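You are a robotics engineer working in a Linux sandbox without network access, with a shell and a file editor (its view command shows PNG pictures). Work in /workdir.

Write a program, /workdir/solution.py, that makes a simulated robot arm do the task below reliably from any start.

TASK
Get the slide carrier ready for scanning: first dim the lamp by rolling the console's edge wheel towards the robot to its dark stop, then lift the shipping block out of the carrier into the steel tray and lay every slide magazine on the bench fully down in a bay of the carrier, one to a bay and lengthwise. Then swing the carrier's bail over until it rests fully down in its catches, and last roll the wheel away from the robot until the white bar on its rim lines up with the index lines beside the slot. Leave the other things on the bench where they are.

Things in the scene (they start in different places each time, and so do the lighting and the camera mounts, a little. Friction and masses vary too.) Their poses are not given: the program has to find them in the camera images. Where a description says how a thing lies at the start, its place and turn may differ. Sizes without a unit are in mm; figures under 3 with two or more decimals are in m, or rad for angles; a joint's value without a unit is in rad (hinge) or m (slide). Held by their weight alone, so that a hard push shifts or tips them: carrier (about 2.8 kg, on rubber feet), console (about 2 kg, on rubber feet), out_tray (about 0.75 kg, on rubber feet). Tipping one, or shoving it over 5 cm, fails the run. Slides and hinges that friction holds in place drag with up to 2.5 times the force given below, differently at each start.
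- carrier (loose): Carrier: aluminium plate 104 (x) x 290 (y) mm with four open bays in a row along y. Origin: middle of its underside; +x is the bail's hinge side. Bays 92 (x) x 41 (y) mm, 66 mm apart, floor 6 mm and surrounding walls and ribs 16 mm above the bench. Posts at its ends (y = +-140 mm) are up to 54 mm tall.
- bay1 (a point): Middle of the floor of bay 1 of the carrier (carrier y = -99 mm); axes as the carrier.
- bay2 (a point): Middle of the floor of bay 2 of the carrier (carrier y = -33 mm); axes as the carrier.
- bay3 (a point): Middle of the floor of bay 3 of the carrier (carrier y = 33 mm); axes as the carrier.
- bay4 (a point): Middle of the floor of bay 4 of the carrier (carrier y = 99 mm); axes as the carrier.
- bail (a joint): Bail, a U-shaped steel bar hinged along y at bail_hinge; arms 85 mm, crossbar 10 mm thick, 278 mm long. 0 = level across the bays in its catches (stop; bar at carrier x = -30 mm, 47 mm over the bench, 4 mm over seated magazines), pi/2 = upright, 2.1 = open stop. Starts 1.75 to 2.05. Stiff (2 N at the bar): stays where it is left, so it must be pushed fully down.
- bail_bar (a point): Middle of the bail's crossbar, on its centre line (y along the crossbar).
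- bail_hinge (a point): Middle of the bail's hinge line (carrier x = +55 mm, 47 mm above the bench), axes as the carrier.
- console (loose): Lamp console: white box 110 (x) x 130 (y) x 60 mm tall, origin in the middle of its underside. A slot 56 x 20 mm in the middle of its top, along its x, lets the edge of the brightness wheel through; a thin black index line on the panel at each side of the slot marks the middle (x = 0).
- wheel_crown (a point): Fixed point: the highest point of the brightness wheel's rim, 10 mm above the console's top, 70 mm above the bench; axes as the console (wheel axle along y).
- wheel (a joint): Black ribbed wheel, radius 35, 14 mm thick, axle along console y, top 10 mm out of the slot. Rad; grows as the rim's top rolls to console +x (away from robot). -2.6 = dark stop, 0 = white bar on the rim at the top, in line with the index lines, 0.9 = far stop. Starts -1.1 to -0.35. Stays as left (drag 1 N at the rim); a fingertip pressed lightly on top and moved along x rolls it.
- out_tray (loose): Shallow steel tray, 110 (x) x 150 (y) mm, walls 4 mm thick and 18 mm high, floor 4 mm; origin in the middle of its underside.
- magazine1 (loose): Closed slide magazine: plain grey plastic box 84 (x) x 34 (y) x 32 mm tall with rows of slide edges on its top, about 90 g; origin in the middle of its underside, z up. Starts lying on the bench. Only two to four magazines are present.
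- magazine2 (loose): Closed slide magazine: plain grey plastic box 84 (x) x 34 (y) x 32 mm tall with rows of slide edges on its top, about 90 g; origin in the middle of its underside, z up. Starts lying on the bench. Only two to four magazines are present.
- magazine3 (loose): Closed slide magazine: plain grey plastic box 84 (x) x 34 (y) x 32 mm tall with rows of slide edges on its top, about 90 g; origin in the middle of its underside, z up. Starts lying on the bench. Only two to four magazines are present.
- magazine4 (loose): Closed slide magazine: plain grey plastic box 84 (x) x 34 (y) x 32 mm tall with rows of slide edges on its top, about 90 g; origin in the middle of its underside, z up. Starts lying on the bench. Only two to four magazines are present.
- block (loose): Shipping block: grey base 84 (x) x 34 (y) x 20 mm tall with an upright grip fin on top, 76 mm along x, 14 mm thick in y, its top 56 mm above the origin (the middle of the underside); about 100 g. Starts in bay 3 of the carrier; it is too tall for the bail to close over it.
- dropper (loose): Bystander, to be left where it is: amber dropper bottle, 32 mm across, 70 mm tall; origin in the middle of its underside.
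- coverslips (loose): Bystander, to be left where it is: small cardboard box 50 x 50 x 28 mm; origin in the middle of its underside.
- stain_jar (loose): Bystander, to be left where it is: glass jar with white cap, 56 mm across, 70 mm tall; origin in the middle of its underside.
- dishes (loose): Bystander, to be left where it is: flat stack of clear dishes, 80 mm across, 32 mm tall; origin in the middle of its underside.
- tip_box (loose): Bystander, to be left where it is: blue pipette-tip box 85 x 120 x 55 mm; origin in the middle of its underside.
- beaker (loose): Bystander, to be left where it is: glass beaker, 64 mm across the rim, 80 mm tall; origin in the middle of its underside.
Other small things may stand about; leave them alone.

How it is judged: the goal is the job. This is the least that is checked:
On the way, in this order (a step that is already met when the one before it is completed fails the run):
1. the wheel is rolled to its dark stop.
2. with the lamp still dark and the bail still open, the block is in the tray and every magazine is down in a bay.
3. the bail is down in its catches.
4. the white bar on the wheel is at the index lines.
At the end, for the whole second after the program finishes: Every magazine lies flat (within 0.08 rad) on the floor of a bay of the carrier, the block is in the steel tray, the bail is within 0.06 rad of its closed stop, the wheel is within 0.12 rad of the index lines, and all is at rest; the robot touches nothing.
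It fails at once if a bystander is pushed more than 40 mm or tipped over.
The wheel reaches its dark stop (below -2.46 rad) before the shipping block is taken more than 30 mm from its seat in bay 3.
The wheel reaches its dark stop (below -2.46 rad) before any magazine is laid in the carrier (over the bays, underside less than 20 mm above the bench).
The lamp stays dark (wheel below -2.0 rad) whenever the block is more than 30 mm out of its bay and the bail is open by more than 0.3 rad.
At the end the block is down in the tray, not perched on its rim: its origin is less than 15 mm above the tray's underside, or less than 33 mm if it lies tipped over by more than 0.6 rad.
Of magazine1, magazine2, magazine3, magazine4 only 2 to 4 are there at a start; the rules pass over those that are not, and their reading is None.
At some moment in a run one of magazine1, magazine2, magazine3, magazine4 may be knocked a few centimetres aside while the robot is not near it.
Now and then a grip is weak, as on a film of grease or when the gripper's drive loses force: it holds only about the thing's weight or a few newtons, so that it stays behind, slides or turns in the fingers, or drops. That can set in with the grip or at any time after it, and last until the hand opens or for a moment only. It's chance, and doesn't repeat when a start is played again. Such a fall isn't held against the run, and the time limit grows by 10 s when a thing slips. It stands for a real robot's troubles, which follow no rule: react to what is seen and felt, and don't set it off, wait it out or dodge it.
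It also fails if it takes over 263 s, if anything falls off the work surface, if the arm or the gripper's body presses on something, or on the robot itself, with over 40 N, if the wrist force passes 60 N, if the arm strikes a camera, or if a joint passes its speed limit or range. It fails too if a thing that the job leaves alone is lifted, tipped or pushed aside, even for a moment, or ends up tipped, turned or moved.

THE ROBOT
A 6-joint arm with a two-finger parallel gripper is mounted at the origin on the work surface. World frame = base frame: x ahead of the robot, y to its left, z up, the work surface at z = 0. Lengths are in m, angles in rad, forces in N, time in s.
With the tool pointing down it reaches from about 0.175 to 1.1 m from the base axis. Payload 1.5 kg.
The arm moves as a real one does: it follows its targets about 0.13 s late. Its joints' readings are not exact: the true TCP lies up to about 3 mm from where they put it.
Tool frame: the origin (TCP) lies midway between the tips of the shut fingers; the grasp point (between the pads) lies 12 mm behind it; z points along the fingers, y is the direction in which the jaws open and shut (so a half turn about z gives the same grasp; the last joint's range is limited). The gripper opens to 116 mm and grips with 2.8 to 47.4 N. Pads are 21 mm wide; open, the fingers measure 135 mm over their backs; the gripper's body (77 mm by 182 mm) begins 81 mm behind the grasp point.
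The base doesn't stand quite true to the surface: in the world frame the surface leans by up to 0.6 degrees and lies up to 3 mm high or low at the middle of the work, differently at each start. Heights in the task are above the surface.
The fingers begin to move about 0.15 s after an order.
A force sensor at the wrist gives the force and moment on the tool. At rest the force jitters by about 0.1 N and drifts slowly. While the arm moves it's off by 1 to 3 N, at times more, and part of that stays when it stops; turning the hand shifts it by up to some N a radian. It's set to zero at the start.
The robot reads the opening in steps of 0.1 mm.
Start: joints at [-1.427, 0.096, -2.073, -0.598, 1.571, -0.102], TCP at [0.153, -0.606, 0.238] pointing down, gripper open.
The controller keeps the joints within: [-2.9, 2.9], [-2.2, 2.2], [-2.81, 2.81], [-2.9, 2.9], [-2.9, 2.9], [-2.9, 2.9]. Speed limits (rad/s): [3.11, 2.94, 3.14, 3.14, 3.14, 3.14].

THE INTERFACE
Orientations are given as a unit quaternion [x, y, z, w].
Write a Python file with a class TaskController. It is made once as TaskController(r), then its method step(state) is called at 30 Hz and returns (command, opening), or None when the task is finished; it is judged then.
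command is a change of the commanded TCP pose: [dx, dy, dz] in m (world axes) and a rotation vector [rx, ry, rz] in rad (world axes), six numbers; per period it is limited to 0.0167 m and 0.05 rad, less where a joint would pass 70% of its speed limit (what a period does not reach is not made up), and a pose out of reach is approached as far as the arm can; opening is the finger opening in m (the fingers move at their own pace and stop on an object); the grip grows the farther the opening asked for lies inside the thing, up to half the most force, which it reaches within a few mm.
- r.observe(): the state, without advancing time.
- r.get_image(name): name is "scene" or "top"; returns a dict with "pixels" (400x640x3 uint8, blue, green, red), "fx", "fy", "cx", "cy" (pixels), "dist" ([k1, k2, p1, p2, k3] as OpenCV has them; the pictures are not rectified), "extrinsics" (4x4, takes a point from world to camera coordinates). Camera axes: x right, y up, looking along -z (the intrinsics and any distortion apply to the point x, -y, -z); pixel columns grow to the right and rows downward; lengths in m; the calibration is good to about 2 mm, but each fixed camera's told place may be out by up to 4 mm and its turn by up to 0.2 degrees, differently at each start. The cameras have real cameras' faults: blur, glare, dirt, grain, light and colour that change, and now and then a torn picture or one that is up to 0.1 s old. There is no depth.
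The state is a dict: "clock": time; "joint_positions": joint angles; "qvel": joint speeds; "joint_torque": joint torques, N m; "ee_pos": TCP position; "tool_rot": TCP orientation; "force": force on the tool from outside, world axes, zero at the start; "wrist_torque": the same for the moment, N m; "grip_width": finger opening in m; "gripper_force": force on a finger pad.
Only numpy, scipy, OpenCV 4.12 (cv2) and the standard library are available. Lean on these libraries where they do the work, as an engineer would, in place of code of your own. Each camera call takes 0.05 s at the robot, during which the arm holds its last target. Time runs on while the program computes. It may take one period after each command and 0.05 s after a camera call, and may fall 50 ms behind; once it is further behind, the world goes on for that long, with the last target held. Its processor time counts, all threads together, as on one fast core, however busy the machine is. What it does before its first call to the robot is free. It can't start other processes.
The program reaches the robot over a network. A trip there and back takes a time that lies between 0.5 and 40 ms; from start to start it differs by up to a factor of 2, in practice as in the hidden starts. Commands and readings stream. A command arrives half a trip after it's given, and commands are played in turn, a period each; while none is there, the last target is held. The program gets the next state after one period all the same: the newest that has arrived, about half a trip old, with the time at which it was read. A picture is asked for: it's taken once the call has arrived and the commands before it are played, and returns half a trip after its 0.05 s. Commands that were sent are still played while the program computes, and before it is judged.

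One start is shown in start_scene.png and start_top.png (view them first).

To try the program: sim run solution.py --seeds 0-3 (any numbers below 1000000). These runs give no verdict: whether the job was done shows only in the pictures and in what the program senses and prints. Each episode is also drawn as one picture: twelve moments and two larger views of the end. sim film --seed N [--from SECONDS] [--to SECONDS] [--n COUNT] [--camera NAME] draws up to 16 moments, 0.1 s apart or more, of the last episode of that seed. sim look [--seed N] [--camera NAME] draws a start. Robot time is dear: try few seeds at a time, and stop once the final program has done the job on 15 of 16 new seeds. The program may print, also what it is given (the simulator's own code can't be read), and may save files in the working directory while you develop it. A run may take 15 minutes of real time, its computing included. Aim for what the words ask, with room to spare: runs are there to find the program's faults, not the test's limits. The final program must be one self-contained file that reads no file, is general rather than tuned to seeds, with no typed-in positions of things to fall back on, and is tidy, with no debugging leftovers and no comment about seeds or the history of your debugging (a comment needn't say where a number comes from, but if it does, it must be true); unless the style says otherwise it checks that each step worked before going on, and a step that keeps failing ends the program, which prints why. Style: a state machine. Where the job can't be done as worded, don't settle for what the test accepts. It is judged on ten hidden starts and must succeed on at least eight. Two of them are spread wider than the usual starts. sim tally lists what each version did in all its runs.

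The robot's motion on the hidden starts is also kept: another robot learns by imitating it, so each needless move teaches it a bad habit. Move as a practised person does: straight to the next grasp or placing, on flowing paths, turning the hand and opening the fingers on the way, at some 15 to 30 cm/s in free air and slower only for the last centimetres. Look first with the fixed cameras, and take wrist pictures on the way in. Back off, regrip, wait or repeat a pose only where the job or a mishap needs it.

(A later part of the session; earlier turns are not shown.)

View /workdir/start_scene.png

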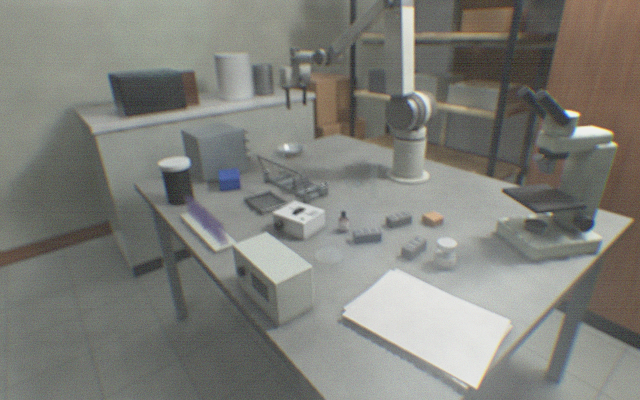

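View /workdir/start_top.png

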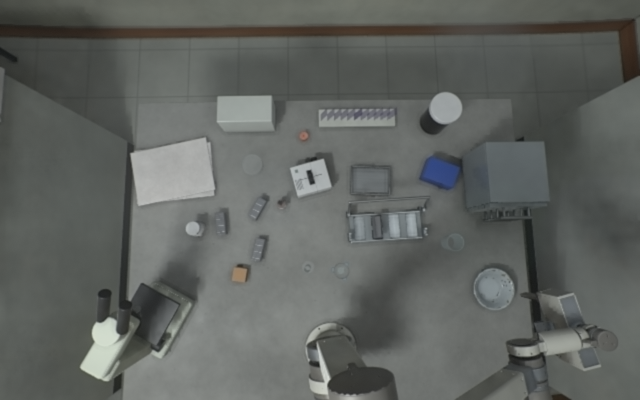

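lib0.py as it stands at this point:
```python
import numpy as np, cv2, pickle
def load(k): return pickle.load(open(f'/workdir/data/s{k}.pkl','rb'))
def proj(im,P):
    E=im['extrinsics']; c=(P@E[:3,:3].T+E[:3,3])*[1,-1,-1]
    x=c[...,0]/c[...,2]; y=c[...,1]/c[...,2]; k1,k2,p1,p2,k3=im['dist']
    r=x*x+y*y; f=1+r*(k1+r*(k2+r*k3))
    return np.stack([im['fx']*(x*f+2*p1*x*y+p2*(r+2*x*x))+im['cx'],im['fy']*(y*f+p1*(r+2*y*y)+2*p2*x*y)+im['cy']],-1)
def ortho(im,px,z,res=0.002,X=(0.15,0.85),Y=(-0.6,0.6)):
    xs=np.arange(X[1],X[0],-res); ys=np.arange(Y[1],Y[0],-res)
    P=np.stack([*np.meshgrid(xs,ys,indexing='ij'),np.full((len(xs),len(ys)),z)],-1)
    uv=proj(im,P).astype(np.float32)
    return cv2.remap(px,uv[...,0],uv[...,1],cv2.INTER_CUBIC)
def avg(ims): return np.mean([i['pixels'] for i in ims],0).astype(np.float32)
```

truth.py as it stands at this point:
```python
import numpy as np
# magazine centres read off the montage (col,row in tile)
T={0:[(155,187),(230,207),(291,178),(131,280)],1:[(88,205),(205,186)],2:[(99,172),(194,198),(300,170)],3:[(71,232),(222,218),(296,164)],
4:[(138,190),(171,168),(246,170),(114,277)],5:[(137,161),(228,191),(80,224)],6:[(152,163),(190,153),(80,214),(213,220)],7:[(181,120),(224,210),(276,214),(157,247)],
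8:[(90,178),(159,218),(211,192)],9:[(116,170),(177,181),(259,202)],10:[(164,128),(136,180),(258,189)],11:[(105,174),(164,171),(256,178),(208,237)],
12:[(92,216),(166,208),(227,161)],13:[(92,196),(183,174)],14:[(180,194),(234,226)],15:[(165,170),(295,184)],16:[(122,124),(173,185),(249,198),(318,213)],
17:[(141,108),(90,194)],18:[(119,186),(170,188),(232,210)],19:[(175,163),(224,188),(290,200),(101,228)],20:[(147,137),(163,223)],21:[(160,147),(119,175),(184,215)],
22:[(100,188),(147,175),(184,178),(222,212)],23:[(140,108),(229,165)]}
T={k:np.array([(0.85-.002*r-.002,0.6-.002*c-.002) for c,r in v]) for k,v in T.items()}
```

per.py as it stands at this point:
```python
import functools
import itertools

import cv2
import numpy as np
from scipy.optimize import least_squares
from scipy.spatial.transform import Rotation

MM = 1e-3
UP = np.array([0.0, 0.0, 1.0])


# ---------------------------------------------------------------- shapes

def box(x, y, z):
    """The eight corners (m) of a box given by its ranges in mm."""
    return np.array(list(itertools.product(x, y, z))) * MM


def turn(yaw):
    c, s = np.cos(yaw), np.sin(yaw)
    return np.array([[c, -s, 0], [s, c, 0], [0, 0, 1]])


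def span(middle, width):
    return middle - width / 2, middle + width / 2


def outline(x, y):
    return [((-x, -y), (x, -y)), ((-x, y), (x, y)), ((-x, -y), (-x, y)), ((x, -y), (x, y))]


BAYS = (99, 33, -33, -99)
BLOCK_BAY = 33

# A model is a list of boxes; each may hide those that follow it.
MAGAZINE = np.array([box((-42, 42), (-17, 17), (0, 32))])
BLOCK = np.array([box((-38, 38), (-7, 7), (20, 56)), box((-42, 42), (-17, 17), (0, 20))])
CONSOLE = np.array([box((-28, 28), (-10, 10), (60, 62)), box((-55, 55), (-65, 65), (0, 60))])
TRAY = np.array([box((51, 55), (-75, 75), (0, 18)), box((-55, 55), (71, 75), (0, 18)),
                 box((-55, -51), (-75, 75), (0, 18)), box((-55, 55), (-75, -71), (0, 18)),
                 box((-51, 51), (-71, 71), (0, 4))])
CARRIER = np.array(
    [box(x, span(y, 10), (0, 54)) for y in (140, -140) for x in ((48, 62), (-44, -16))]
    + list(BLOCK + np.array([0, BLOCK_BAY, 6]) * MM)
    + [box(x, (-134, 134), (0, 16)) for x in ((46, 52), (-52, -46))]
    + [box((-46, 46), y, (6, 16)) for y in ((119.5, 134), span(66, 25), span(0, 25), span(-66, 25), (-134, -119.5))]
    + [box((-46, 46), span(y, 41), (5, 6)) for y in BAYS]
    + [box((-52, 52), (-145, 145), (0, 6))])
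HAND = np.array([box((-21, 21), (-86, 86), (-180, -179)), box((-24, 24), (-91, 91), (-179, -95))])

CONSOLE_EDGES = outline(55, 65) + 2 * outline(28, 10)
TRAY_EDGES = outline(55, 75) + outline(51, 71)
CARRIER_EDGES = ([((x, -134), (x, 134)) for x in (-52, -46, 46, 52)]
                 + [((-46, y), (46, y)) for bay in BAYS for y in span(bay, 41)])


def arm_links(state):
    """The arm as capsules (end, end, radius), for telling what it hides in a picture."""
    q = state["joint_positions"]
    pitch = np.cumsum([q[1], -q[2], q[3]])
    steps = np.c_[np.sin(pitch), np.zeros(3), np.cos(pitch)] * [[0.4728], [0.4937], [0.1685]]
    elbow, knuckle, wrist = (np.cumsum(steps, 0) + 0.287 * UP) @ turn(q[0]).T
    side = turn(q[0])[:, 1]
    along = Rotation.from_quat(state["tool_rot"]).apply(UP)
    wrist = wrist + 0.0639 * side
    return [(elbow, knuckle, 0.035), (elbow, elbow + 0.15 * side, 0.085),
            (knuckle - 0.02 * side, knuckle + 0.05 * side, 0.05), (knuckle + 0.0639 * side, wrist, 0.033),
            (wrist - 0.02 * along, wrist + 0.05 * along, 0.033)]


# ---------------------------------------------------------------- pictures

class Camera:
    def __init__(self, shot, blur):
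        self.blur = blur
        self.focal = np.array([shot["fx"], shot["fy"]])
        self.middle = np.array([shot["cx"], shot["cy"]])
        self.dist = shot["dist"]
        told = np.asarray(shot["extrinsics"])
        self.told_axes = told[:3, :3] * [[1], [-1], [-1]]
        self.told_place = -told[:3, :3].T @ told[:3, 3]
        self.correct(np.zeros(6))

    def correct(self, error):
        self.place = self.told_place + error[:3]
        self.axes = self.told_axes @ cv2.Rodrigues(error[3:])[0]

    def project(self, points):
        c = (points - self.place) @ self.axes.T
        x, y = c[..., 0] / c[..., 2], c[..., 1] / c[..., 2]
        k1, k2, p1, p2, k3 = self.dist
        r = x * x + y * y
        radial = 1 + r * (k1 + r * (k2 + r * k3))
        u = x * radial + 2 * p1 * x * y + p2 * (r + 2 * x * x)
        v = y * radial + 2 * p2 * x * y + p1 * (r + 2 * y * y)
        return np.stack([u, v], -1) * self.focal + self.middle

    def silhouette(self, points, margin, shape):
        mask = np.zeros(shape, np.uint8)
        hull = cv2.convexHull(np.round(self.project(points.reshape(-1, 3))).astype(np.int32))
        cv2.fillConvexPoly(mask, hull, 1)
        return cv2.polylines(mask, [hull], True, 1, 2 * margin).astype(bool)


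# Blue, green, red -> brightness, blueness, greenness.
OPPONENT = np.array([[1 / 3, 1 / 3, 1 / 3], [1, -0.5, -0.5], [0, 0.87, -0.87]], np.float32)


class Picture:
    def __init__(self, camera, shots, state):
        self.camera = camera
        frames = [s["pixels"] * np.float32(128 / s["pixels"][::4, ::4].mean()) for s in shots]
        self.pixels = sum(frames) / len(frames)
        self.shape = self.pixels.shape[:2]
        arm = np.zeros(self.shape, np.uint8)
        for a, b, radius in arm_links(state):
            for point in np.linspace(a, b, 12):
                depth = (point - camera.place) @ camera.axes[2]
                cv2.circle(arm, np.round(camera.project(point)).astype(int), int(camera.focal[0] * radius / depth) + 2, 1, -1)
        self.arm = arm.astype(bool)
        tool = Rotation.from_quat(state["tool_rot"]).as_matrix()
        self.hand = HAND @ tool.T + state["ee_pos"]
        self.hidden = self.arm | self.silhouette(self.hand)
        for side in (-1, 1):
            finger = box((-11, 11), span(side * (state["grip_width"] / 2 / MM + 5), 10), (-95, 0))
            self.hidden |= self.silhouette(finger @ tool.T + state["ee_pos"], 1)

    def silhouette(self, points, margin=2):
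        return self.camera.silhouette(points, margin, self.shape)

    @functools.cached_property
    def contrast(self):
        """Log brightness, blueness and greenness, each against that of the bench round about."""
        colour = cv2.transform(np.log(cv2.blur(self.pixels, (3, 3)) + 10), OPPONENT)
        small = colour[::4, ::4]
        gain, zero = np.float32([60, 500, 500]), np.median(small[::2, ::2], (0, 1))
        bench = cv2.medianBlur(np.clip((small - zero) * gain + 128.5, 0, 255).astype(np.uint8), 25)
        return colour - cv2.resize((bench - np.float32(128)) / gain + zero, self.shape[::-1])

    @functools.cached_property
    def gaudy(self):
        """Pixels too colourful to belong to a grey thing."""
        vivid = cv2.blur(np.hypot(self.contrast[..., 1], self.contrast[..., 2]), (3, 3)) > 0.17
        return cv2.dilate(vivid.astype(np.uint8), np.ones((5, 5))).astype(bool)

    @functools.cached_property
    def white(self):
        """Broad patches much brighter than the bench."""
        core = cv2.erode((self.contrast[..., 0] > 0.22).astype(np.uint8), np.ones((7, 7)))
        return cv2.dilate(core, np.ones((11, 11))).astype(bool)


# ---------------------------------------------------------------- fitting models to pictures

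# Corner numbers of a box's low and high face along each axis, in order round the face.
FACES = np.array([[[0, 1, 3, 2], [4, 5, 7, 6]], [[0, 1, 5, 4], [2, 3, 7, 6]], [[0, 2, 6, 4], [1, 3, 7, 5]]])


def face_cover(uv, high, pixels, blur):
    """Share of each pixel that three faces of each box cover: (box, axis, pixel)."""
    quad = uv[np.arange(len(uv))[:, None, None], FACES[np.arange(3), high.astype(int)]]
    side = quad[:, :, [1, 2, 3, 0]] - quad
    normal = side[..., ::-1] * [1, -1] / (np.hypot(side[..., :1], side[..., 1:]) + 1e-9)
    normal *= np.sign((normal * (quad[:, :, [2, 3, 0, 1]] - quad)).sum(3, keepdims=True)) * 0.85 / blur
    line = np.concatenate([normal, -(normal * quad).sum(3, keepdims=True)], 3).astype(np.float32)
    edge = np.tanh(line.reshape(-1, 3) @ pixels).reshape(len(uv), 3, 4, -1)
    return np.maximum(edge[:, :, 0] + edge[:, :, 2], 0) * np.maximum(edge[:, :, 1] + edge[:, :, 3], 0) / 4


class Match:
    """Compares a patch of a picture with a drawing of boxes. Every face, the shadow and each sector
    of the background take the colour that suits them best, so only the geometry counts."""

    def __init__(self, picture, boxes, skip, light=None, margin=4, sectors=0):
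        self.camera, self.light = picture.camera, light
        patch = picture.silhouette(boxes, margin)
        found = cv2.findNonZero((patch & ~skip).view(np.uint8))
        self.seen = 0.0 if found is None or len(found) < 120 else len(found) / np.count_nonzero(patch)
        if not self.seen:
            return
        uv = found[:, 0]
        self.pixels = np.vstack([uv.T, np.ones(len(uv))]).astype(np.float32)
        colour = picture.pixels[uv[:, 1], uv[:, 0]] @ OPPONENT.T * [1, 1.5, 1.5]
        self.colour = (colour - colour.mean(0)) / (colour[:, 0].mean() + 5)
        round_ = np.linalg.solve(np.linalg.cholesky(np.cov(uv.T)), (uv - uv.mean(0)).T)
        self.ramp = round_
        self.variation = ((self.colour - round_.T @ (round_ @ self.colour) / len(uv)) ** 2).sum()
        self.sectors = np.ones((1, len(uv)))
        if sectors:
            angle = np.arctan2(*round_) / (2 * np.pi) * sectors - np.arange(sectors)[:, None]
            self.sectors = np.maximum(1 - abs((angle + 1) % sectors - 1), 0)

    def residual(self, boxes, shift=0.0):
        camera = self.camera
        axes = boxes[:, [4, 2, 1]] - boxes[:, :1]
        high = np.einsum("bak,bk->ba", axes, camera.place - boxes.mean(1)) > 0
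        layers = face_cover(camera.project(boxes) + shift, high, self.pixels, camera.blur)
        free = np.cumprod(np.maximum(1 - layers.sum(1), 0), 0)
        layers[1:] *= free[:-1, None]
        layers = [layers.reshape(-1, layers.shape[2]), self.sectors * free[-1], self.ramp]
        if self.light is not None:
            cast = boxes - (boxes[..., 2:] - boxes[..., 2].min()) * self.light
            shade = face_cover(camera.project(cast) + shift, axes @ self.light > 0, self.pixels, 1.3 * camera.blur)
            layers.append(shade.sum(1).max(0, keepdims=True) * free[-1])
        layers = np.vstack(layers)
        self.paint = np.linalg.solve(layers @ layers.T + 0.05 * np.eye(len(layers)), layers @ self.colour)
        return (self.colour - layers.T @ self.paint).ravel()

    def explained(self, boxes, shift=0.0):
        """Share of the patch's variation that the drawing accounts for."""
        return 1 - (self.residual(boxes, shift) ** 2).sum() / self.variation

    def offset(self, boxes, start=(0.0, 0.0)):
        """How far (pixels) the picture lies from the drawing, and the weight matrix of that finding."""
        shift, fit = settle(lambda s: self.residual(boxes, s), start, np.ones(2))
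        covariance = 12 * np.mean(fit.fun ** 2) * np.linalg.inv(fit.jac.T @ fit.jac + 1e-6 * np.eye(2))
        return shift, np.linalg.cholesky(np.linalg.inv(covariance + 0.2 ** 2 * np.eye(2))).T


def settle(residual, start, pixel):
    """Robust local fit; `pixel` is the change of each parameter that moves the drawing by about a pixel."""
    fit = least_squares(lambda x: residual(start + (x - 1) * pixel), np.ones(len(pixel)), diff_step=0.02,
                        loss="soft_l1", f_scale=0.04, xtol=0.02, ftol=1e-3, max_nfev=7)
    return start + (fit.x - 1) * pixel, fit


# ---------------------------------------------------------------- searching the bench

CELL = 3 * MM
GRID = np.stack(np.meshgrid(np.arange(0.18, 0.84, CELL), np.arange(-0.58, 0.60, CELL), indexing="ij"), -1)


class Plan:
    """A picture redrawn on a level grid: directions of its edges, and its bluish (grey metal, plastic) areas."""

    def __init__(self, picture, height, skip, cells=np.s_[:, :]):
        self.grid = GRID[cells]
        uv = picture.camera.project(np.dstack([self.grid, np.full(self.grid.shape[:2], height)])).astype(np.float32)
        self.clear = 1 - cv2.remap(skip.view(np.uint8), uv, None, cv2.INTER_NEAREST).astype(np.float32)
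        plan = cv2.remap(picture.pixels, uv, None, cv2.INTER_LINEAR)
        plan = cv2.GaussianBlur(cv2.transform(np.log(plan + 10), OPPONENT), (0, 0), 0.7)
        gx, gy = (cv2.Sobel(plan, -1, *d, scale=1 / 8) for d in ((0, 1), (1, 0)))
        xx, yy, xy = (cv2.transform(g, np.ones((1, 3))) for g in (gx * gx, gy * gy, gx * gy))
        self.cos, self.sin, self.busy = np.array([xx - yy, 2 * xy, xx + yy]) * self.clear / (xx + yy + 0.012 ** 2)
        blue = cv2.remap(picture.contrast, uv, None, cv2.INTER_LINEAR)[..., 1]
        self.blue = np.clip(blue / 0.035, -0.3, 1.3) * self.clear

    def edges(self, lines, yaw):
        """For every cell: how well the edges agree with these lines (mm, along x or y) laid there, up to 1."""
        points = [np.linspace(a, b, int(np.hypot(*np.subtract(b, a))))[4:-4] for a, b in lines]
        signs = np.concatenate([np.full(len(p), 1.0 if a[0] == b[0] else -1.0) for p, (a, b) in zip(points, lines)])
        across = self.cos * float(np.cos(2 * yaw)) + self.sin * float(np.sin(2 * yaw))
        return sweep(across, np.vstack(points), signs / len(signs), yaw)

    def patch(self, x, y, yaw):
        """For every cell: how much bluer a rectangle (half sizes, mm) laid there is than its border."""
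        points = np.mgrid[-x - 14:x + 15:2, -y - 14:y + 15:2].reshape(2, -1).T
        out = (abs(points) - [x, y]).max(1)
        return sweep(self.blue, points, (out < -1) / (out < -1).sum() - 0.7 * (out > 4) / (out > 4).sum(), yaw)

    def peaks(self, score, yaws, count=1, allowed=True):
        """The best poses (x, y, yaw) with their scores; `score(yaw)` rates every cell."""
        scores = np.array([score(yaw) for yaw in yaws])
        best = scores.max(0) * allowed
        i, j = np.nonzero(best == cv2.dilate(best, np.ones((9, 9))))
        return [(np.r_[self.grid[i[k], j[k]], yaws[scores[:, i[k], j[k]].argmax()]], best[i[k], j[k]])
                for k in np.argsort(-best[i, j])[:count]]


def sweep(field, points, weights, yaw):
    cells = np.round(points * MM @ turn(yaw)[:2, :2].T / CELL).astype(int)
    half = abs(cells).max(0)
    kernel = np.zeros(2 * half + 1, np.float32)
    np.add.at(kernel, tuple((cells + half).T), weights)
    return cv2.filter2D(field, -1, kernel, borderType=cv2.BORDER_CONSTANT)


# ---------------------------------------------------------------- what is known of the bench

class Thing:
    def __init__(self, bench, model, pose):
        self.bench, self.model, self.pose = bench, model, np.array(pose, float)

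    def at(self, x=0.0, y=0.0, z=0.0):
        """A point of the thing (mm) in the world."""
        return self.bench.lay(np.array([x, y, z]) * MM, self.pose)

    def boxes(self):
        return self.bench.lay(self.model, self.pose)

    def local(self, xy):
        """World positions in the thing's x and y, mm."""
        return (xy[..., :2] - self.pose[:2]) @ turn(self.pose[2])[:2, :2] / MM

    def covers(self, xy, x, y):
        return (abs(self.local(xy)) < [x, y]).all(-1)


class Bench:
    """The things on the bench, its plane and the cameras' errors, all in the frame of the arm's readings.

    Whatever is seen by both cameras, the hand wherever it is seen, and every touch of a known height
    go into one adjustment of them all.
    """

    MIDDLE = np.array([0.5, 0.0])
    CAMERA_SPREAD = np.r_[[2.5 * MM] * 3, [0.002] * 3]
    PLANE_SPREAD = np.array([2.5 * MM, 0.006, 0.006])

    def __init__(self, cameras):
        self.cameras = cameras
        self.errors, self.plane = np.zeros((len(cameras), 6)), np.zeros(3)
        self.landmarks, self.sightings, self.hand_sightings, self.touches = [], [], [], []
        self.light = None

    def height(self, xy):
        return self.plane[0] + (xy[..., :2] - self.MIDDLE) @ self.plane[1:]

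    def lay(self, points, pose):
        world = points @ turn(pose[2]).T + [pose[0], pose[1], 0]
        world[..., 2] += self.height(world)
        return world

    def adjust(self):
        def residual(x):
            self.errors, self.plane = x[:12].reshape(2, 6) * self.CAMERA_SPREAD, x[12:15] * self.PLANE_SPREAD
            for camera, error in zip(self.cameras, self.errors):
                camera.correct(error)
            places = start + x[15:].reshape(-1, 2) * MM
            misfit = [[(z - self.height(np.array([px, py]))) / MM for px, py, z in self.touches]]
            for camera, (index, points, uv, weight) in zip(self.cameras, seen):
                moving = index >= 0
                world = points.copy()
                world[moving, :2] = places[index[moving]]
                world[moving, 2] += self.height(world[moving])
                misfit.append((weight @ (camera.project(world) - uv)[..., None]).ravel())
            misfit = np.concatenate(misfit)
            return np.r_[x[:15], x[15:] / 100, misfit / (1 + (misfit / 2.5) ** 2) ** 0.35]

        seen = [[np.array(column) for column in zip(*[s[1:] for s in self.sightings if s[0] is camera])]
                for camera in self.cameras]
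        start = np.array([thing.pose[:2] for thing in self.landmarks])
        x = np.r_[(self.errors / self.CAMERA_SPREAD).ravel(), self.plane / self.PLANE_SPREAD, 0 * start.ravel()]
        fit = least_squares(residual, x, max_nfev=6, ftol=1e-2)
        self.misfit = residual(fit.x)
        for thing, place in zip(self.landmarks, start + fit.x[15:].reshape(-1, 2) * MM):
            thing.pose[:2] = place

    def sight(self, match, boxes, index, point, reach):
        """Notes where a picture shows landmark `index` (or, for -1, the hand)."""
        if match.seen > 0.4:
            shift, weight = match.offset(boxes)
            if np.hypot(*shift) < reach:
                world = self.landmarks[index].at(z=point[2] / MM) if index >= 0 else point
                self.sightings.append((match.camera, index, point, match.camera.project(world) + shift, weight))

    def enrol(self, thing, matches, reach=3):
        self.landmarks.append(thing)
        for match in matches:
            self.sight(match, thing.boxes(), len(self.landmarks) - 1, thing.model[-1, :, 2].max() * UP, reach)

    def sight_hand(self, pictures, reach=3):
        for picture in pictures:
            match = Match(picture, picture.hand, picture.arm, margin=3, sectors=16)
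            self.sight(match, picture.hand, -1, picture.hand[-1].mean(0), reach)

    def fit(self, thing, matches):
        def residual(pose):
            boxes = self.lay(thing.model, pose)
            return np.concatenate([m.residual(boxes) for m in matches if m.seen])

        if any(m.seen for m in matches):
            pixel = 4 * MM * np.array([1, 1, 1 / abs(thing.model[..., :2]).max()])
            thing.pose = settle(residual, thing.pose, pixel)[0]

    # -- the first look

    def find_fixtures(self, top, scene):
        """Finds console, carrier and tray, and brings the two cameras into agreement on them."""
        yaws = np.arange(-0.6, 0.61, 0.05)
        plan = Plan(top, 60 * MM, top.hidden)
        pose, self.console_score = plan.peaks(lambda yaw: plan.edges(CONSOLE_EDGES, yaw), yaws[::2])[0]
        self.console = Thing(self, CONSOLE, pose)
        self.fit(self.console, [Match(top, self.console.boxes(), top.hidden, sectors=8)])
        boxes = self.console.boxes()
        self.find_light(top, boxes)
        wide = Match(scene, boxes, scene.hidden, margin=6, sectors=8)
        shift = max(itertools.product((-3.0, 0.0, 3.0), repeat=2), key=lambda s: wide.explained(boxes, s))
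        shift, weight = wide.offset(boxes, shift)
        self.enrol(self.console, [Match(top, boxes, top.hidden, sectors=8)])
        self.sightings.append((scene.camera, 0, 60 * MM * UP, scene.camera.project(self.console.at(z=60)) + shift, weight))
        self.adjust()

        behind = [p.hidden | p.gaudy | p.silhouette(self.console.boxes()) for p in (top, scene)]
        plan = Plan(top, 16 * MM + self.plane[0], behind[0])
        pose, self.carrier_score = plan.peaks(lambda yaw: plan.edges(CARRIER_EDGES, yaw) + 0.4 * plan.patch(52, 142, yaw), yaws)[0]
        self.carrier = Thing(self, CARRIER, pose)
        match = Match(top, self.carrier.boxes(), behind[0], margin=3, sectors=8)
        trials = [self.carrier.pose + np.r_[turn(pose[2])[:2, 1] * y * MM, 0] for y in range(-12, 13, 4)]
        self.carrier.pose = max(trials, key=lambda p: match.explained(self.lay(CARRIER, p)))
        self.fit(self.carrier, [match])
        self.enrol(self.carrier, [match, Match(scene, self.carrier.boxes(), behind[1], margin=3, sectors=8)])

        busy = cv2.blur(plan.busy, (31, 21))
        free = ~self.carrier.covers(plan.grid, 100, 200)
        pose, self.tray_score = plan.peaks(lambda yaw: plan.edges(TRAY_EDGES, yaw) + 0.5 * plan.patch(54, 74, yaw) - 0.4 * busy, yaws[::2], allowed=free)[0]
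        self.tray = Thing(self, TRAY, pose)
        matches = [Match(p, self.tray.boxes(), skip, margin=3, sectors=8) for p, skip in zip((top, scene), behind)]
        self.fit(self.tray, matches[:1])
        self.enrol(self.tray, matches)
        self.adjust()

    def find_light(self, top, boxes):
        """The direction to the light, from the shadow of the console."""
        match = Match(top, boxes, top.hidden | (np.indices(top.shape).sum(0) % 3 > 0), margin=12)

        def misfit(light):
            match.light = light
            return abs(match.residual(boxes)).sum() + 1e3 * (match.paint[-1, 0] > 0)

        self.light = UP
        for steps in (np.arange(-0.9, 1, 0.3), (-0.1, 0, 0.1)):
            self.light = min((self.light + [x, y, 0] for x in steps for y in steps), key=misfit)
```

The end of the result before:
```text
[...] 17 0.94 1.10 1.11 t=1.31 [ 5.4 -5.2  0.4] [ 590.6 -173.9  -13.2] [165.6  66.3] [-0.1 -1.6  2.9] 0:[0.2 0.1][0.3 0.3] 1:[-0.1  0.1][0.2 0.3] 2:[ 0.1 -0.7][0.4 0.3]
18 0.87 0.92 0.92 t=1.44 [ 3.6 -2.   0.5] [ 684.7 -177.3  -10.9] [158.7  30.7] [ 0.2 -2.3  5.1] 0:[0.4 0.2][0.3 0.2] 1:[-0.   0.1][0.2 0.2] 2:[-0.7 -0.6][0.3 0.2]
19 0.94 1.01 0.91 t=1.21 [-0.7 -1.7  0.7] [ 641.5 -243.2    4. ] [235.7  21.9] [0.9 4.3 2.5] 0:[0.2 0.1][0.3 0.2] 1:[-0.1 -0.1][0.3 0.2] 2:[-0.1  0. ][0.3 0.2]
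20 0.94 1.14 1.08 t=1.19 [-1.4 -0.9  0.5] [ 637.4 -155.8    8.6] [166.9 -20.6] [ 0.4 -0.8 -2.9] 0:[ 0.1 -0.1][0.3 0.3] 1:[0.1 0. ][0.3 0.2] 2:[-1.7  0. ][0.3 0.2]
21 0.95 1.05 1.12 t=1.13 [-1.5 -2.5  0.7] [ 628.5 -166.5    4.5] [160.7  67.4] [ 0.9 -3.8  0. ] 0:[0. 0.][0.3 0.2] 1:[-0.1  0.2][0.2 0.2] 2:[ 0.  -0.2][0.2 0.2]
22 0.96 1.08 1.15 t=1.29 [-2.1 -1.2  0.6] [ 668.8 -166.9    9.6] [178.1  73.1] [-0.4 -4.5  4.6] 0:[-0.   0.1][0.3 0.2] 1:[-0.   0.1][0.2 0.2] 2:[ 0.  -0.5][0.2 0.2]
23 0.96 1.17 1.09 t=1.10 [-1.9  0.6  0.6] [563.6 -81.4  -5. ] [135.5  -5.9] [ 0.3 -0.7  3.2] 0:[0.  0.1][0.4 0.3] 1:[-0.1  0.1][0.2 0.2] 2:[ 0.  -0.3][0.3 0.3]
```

```bash
cd /workdir; cat > t7.py <<'E'
from per import *
import pickle,time,sys
from lib0 import load
cv2.setNumThreads(1)
def draw(pic,boxes_list,c,half=(60,40),z=7):
    u=pic.camera.project(c).astype(int); u0=u-half
    o=pic.pixels[u0[1]:u0[1]+2*half[1],u0[0]:u0[0]+2*half[0]]; o=(o-np.percentile(o,.5))/(np.percentile(o,99)-np.percentile(o,.5))*240
    o=cv2.resize(o,None,fx=z,fy=z,interpolation=cv2.INTER_CUBIC).clip(0,255).astype(np.uint8)
    for boxes in boxes_list:
      for b in boxes:
        uv=((pic.camera.project(b)-u0+.5)*z-.5)
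        high=(b[[4,2,1]]-b[0])@(pic.camera.place-b.mean(0))>0
        for a in range(3): cv2.polylines(o,[np.round(uv[FACES[a,int(high[a])]]*16).astype(np.int32)],True,(0,0,255),1,cv2.LINE_AA,4)
    return o
if __name__=='__main__':
  T=[]
  for k in (0,3,17):
    d=load(k)
    cams=[Camera(d['top'][0],.75),Camera(d['scene'][0],1.0)]
    pics=[Picture(c,d[n][:2],d['st']) for c,n in zip(cams,('top','scene'))]
    b=Bench(cams); b.find_fixtures(*pics)
    T.append(np.hstack([draw(p,[t.boxes() for t in b.landmarks],(b.carrier.at(z=20)+b.console.at())/2,(80,52),6) for p in pics]))
  cv2.imwrite('/tmp/m0.png',np.vstack(T))
E
python3 t7.py
```

View /tmp/m0.png

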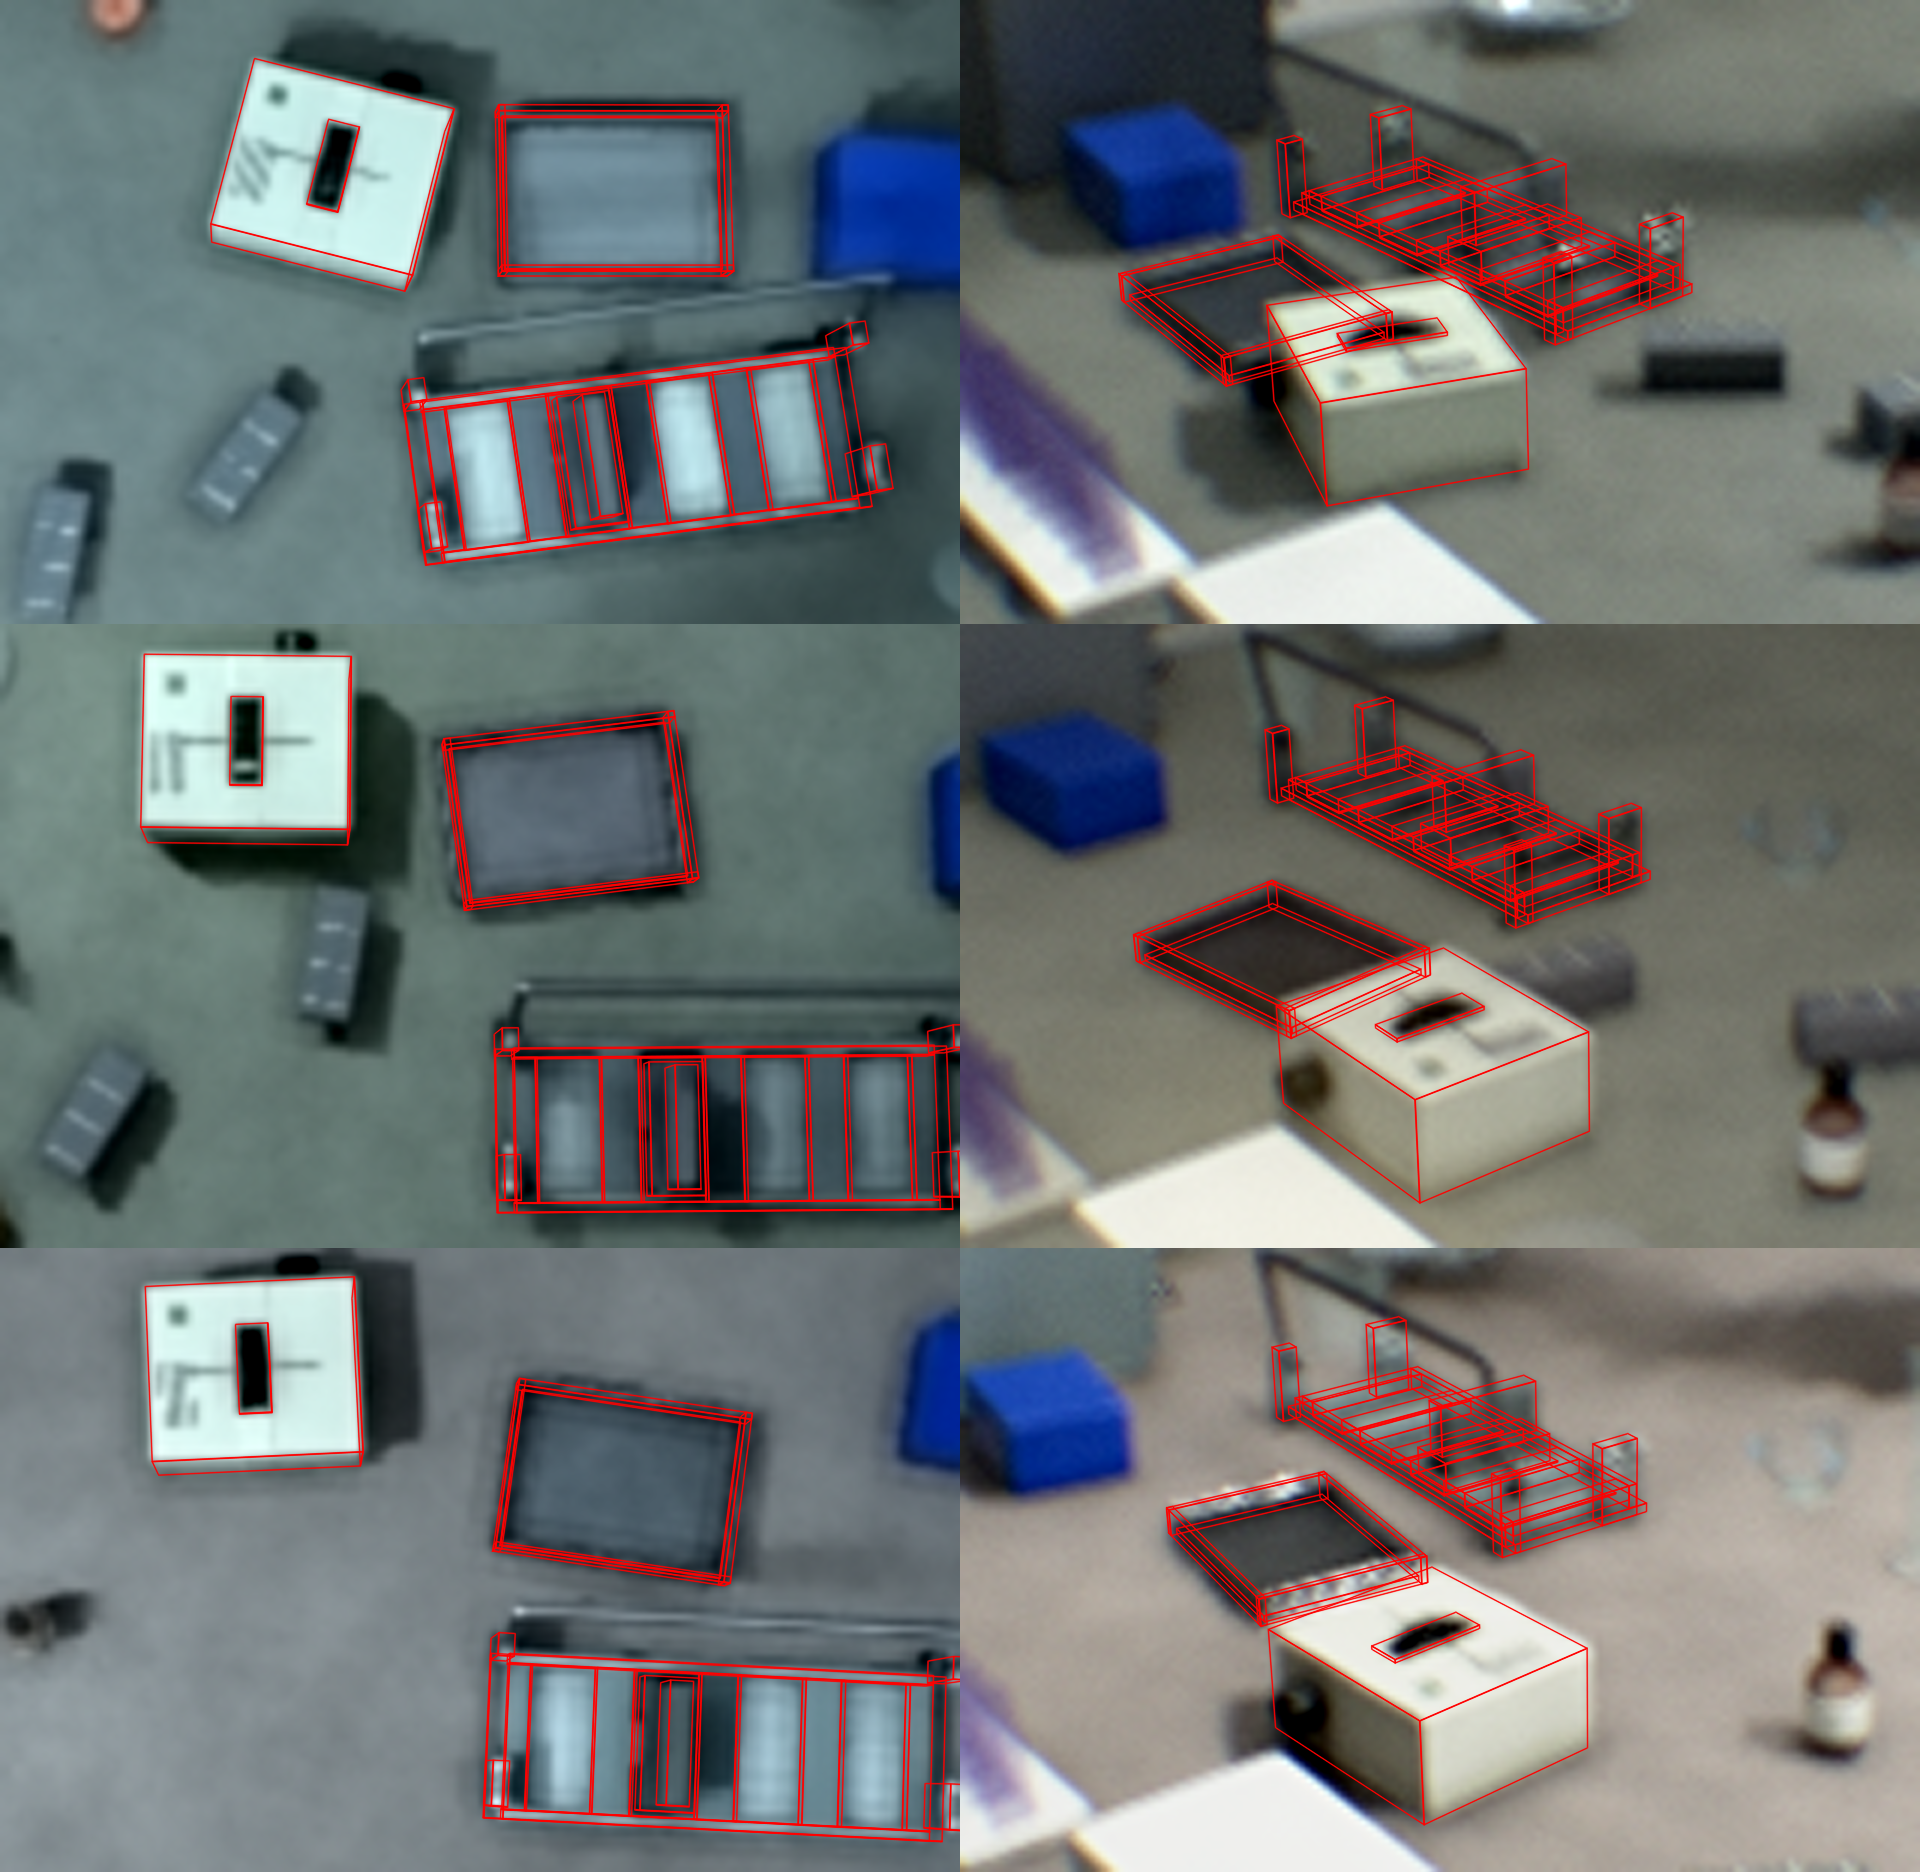

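```bash
cd /workdir; python3 - <<'E'
s=open('per.py').read()
s=s.replace("CONSOLE = np.array([box((-28, 28)","CONSOLE = np.array([box((-18, 18), (-7, 7), (62, 68.5)), box((-28, 28)").replace("(-10, 10), (60, 62))","(-10, 10), (59.5, 60))").replace("(-65, 65), (0, 60))","(-65, 65), (2, 60))")
s=s.replace("0.05 * np.eye(len(layers))","RIDGE[0] * np.eye(len(layers))").replace("MM = 1e-3","MM = 1e-3\nRIDGE=[0.3]")
s=s.replace("        self.enrol(self.tray, matches)\n","        self.enrol(self.tray, matches[:1])\n")
s+='''
    # -- loose things

    def clutter(self, pictures):
        """For each picture, the pixels that tell nothing of a loose grey thing."""
        top, scene = (p.hidden | p.gaudy | p.silhouette(self.console.boxes(), 1) for p in pictures)
        return top, scene | pictures[1].white

    def rate(self, thing, pictures, skips, passes=2):
        """Fits a loose thing; returns its matches and how much of each patch it explains."""
        for _ in range(passes):
            matches = [Match(p, thing.boxes(), skip, self.light) for p, skip in zip(pictures, skips)]
            self.fit(thing, matches)
        return matches, [m.explained(thing.boxes()) if m.seen else 0.0 for m in matches]

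    def find_magazines(self, pictures, count=7):
        skips = self.clutter(pictures)
        top, scene = (Plan(p, 32 * MM + self.plane[0], skip) for p, skip in zip(pictures, skips))
        top.cos, top.sin = 0.6 * top.cos + 0.4 * scene.cos, 0.6 * top.sin + 0.4 * scene.sin
        free = ~(self.carrier.covers(top.grid, 62, 155) | self.tray.covers(top.grid, 68, 88) | self.console.covers(top.grid, 68, 78))
        out = []
        for pose, score in top.peaks(lambda yaw: top.edges(outline(42, 17), yaw) + 0.5 * top.patch(42, 17, yaw), np.arange(-9, 9) * np.pi / 18, count, free):
            thing = Thing(self, MAGAZINE, pose)
            matches, explained = self.rate(thing, pictures, skips)
            i, j = np.round((pose[:2] - GRID[0, 0]) / CELL).astype(int)
            out.append((thing, matches, score, top.patch(42, 17, pose[2])[i, j], explained))
        return out
'''
open('per.py','w').write(s)
E
cat > t8.py <<'E'
from per import *
import per
import pickle,time,sys
from lib0 import load
from truth import T
from multiprocessing import Pool
cv2.setNumThreads(1)
np.set_printoptions(precision=2,suppress=True,linewidth=220)
def one(k):
    d=load(k); t0=time.process_time()
    cams=[Camera(d['top'][0],.75),Camera(d['scene'][0],1.0)]
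    pics=[Picture(c,d[n][:2],d['st']) for c,n in zip(cams,('top','scene'))]
    b=Bench(cams); b.find_fixtures(*pics); t1=time.process_time()
    C=b.find_magazines(pics); t2=time.process_time(); rows=[]; used=set()
    for th,ms,sc,bl,e in C:
        dd=np.linalg.norm(T[k]-th.pose[:2],axis=1); ok=dd.min()<.015
        lab='T' if ok and dd.argmin() not in used else ('dup' if dd.min()<.06 else 'F')
        if lab=='T': used.add(dd.argmin()); b.enrol(th,ms)
        rows.append((lab,k,th.pose,sc,bl,e,[m.seen for m in ms]))
    b.adjust()
    r=[(i,c.project(b.landmarks[i].at(z=p[2]*1000))-uv,1/np.linalg.norm(w,axis=0)) for c,i,p,uv,w in b.sightings if c is cams[1]]
    return rows,len(T[k])-len(used),r,b.plane,(t1-t0,t2-t1)
if __name__=='__main__':
  for rg in map(float,sys.argv[1:]):
    per.RIDGE[0]=rg
    with Pool(4) as p: R=p.map(one,range(24))
    print('ridge',rg,'missed',[r[1] for r in R],np.mean([r[4] for r in R],0))
    rows=[x for r in R for x in r[0]]
    if len(sys.argv)==2:
     for lab,n,sg in(('T',22,1),('F',22,-1),('dup',5,-1)):
      for x in sorted([x for x in rows if x[0]==lab],key=lambda x:sg*(x[3]+sum(x[5])/2))[:n]: print(x[0],x[1],x[2],'%.2f %.2f'%x[3:5],np.array(x[5]),np.array(x[6]))
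    for nm,f in(('con',lambda i:i==0),('car',lambda i:i==1),('mag',lambda i:i>2)):
        e=np.array([x[1] for r in R for x in r[2] if f(x[0])]); print(nm,len(e),e.mean(0),e.std(0),np.abs(e).max(0))
    P=np.array([r[3] for r in R])*1e3; print('plane',P.mean(0),P.std(0))
E
python3 t8.py 0.3; python3 t8.py 0.05 1 3
```

```text
ridge 0.3 missed [0, 0, 0, 0, 0, 1, 0, 0, 0, 0, 0, 0, 0, 0, 0, 0, 0, 0, 0, 0, 0, 0, 0, 0] [4.05 0.38]
T 2 [0.51 0.   0.07] 0.71 0.52 [0.57 0.62] [1.   0.56]
T 22 [0.42 0.16 0.03] 0.81 0.81 [0.21 0.83] [1. 1.]
T 17 [ 0.46  0.42 -0.17] 0.91 0.81 [0.62 0.25] [1. 1.]
T 23 [ 0.52  0.14 -0.03] 0.80 0.18 [0.58 0.61] [1.   0.93]
T 19 [0.39 0.39 0.57] 1.01 0.83 [0.59 0.31] [1.   0.51]
T 19 [ 0.47  0.15 -0.68] 0.90 0.83 [0.72 0.45] [1.   0.97]
T 1 [0.43 0.42 0.5 ] 0.80 0.59 [0.74 0.65] [1.   0.93]
T 5 [ 0.47  0.15 -0.68] 0.87 0.80 [0.8  0.52] [1.   0.96]
T 3 [ 0.39  0.46 -0.52] 0.94 0.94 [0.72 0.47] [1.   0.67]
T 5 [0.53 0.33 0.15] 0.85 0.64 [0.86 0.58] [1. 1.]
T 1 [0.47 0.19 0.4 ] 0.93 0.84 [0.68 0.64] [1. 1.]
T 11 [ 0.49  0.09 -0.27] 0.99 0.90 [0.35 0.85] [1.  0.9]
T 14 [0.47 0.24 0.24] 1.03 0.92 [0.65 0.47] [1.   0.93]
T 11 [0.38 0.18 0.54] 0.99 0.77 [0.46 0.81] [1. 1.]
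T 23 [ 0.63  0.32 -0.03] 0.82 0.47 [0.78 0.83] [1. 1.]
T 2 [0.5  0.4  0.04] 0.87 0.59 [0.77 0.78] [1. 1.]
T 11 [0.5  0.39 0.18] 1.12 0.95 [0.35 0.73] [1.   0.76]
T 20 [ 0.4   0.28 -0.26] 1.13 1.02 [0.22 0.86] [1.   0.89]
T 15 [0.49 0.01 0.18] 0.99 0.62 [0.65 0.72] [1.   0.79]
T 9 [0.51 0.37 0.03] 0.90 0.55 [0.81 0.75] [1. 1.]
T 7 [ 0.61  0.24 -0.85] 1.00 1.03 [0.8  0.57] [1.   0.99]
T 4 [0.5  0.11 0.19] 1.16 1.06 [0.3  0.75] [1.  0.8]
F 8 [ 0.24 -0.56 -0.62] 0.83 0.97 [0.38 0.7 ] [1.   0.94]
F 20 [ 0.23 -0.56 -0.39] 0.79 0.99 [0.39 0.65] [1. 1.]
F 18 [ 0.67 -0.54 -0.03] 0.60 0.69 [0.75 0.64] [1.   0.54]
F 4 [ 0.24 -0.56 -0.49] 0.79 1.02 [0.35 0.63] [1. 1.]
F 16 [ 0.22 -0.53 -0.34] 0.75 0.87 [0.44 0.57] [1. 1.]
F 7 [ 0.19 -0.59 -0.37] 0.73 1.00 [0.4  0.64] [1. 1.]
F 12 [ 0.21 -0.54 -0.12] 0.74 0.93 [0.44 0.58] [1.   0.71]
F 15 [ 0.2  -0.56 -0.19] 0.58 0.90 [0.57 0.75] [1.  0.7]
F 0 [ 0.24 -0.56 -0.75] 0.73 0.83 [0.37 0.65] [1.  0.8]
F 6 [ 0.23 -0.57 -0.34] 0.70 0.98 [0.42 0.65] [1. 1.]
F 23 [ 0.66 -0.55 -0.  ] 0.55 0.73 [0.68 0.67] [1.   0.73]
F 20 [ 0.54 -0.55  0.22] 0.66 0.90 [0.68 0.44] [1.  0.3]
F 15 [ 0.23 -0.56 -0.56] 0.63 0.66 [0.46 0.71] [1.   0.74]
F 7 [ 0.21 -0.55 -0.28] 0.82 0.84 [0.15 0.55] [1. 1.]
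F 15 [ 0.19 -0.54  0.08] 0.59 0.71 [0.39 0.76] [1.   0.72]
F 16 [ 0.23 -0.55 -0.7 ] 0.73 0.93 [0.32 0.54] [1. 1.]
F 2 [ 0.22 -0.56 -0.26] 0.77 0.91 [0.2  0.56] [1. 1.]
F 11 [ 0.24 -0.53 -0.42] 0.59 0.28 [0.44 0.67] [1. 1.]
F 6 [ 0.26 -0.56 -0.63] 0.75 0.86 [0.27 0.51] [1. 1.]
F 19 [ 0.23 -0.52 -0.23] 0.70 0.82 [0.48 0.38] [1.   0.64]
F 3 [ 0.21 -0.56 -0.27] 0.80 0.86 [0.24 0.43] [1. 1.]
F 13 [ 0.22 -0.55 -0.31] 0.76 0.92 [0.11 0.62] [1.   0.81]
dup 0 [ 0.44  0.14 -0.15] 0.91 0.97 [0.77 0.78] [1. 1.]
dup 23 [ 0.63  0.32 -0.03] 0.59 0.25 [0.78 0.84] [1. 1.]
dup 9 [0.5  0.23 0.85] 0.82 0.67 [0.41 0.6 ] [1.   0.99]
dup 12 [0.42 0.29 0.17] 0.58 0.03 [0.79 0.47] [1. 1.]
dup 3 [ 0.4   0.13 -0.55] 0.65 0.27 [0.89 0.17] [1. 1.]
con 24 [-0.01  0.06] [0.14 0.11] [0.23 0.32]
car 23 [ 0.09 -0.03] [0.2  0.17] [0.54 0.69]
mag 72 [-0.02 -0.01] [0.23 0.35] [0.85 2.29]
plane [-0.19  1.33  0.85] [0.87 3.23 3.94]
ridge 0.05 missed [0, 0, 0, 0, 0, 0, 0, 0, 0, 0, 0, 0, 0, 0, 0, 0, 0, 0, 0, 0, 0, 0, 0, 0] [4.03 0.38]
con 24 [-0.01  0.07] [0.14 0.1 ] [0.23 0.29]
car 23 [ 0.08 -0.02] [0.2  0.13] [0.52 0.5 ]
mag 73 [-0.02 -0.02] [0.26 0.35] [1.27 2.3 ]
plane [-0.19  1.41  1.02] [0.86 3.09 4.03]
ridge 1.0 missed [0, 0, 0, 0, 0, 1, 0, 0, 0, 0, 0, 0, 0, 0, 0, 0, 0, 0, 0, 0, 0, 0, 0, 0] [4.13 0.39]
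con 24 [-0.    0.05] [0.14 0.12] [0.27 0.34]
car 23 [ 0.09 -0.03] [0.21 0.18] [0.59 0.77]
mag 72 [-0.01 -0.01] [0.23 0.35] [0.86 2.24]
plane [-0.18  1.23  0.8 ] [0.87 3.28 4.03]
ridge 3.0 missed [0, 0, 0, 0, 0, 1, 0, 0, 0, 0, 0, 0, 0, 0, 0, 0, 0, 0, 0, 0, 0, 0, 0, 0] [3.78 0.38]
con 24 [-0.02  0.04] [0.17 0.16] [0.39 0.5 ]
car 23 [ 0.11 -0.04] [0.21 0.19] [0.66 0.76]
mag 72 [-0.01 -0.01] [0.24 0.35] [0.94 2.31]
plane [-0.18  1.33  1.06] [0.9  3.27 4.16]
```

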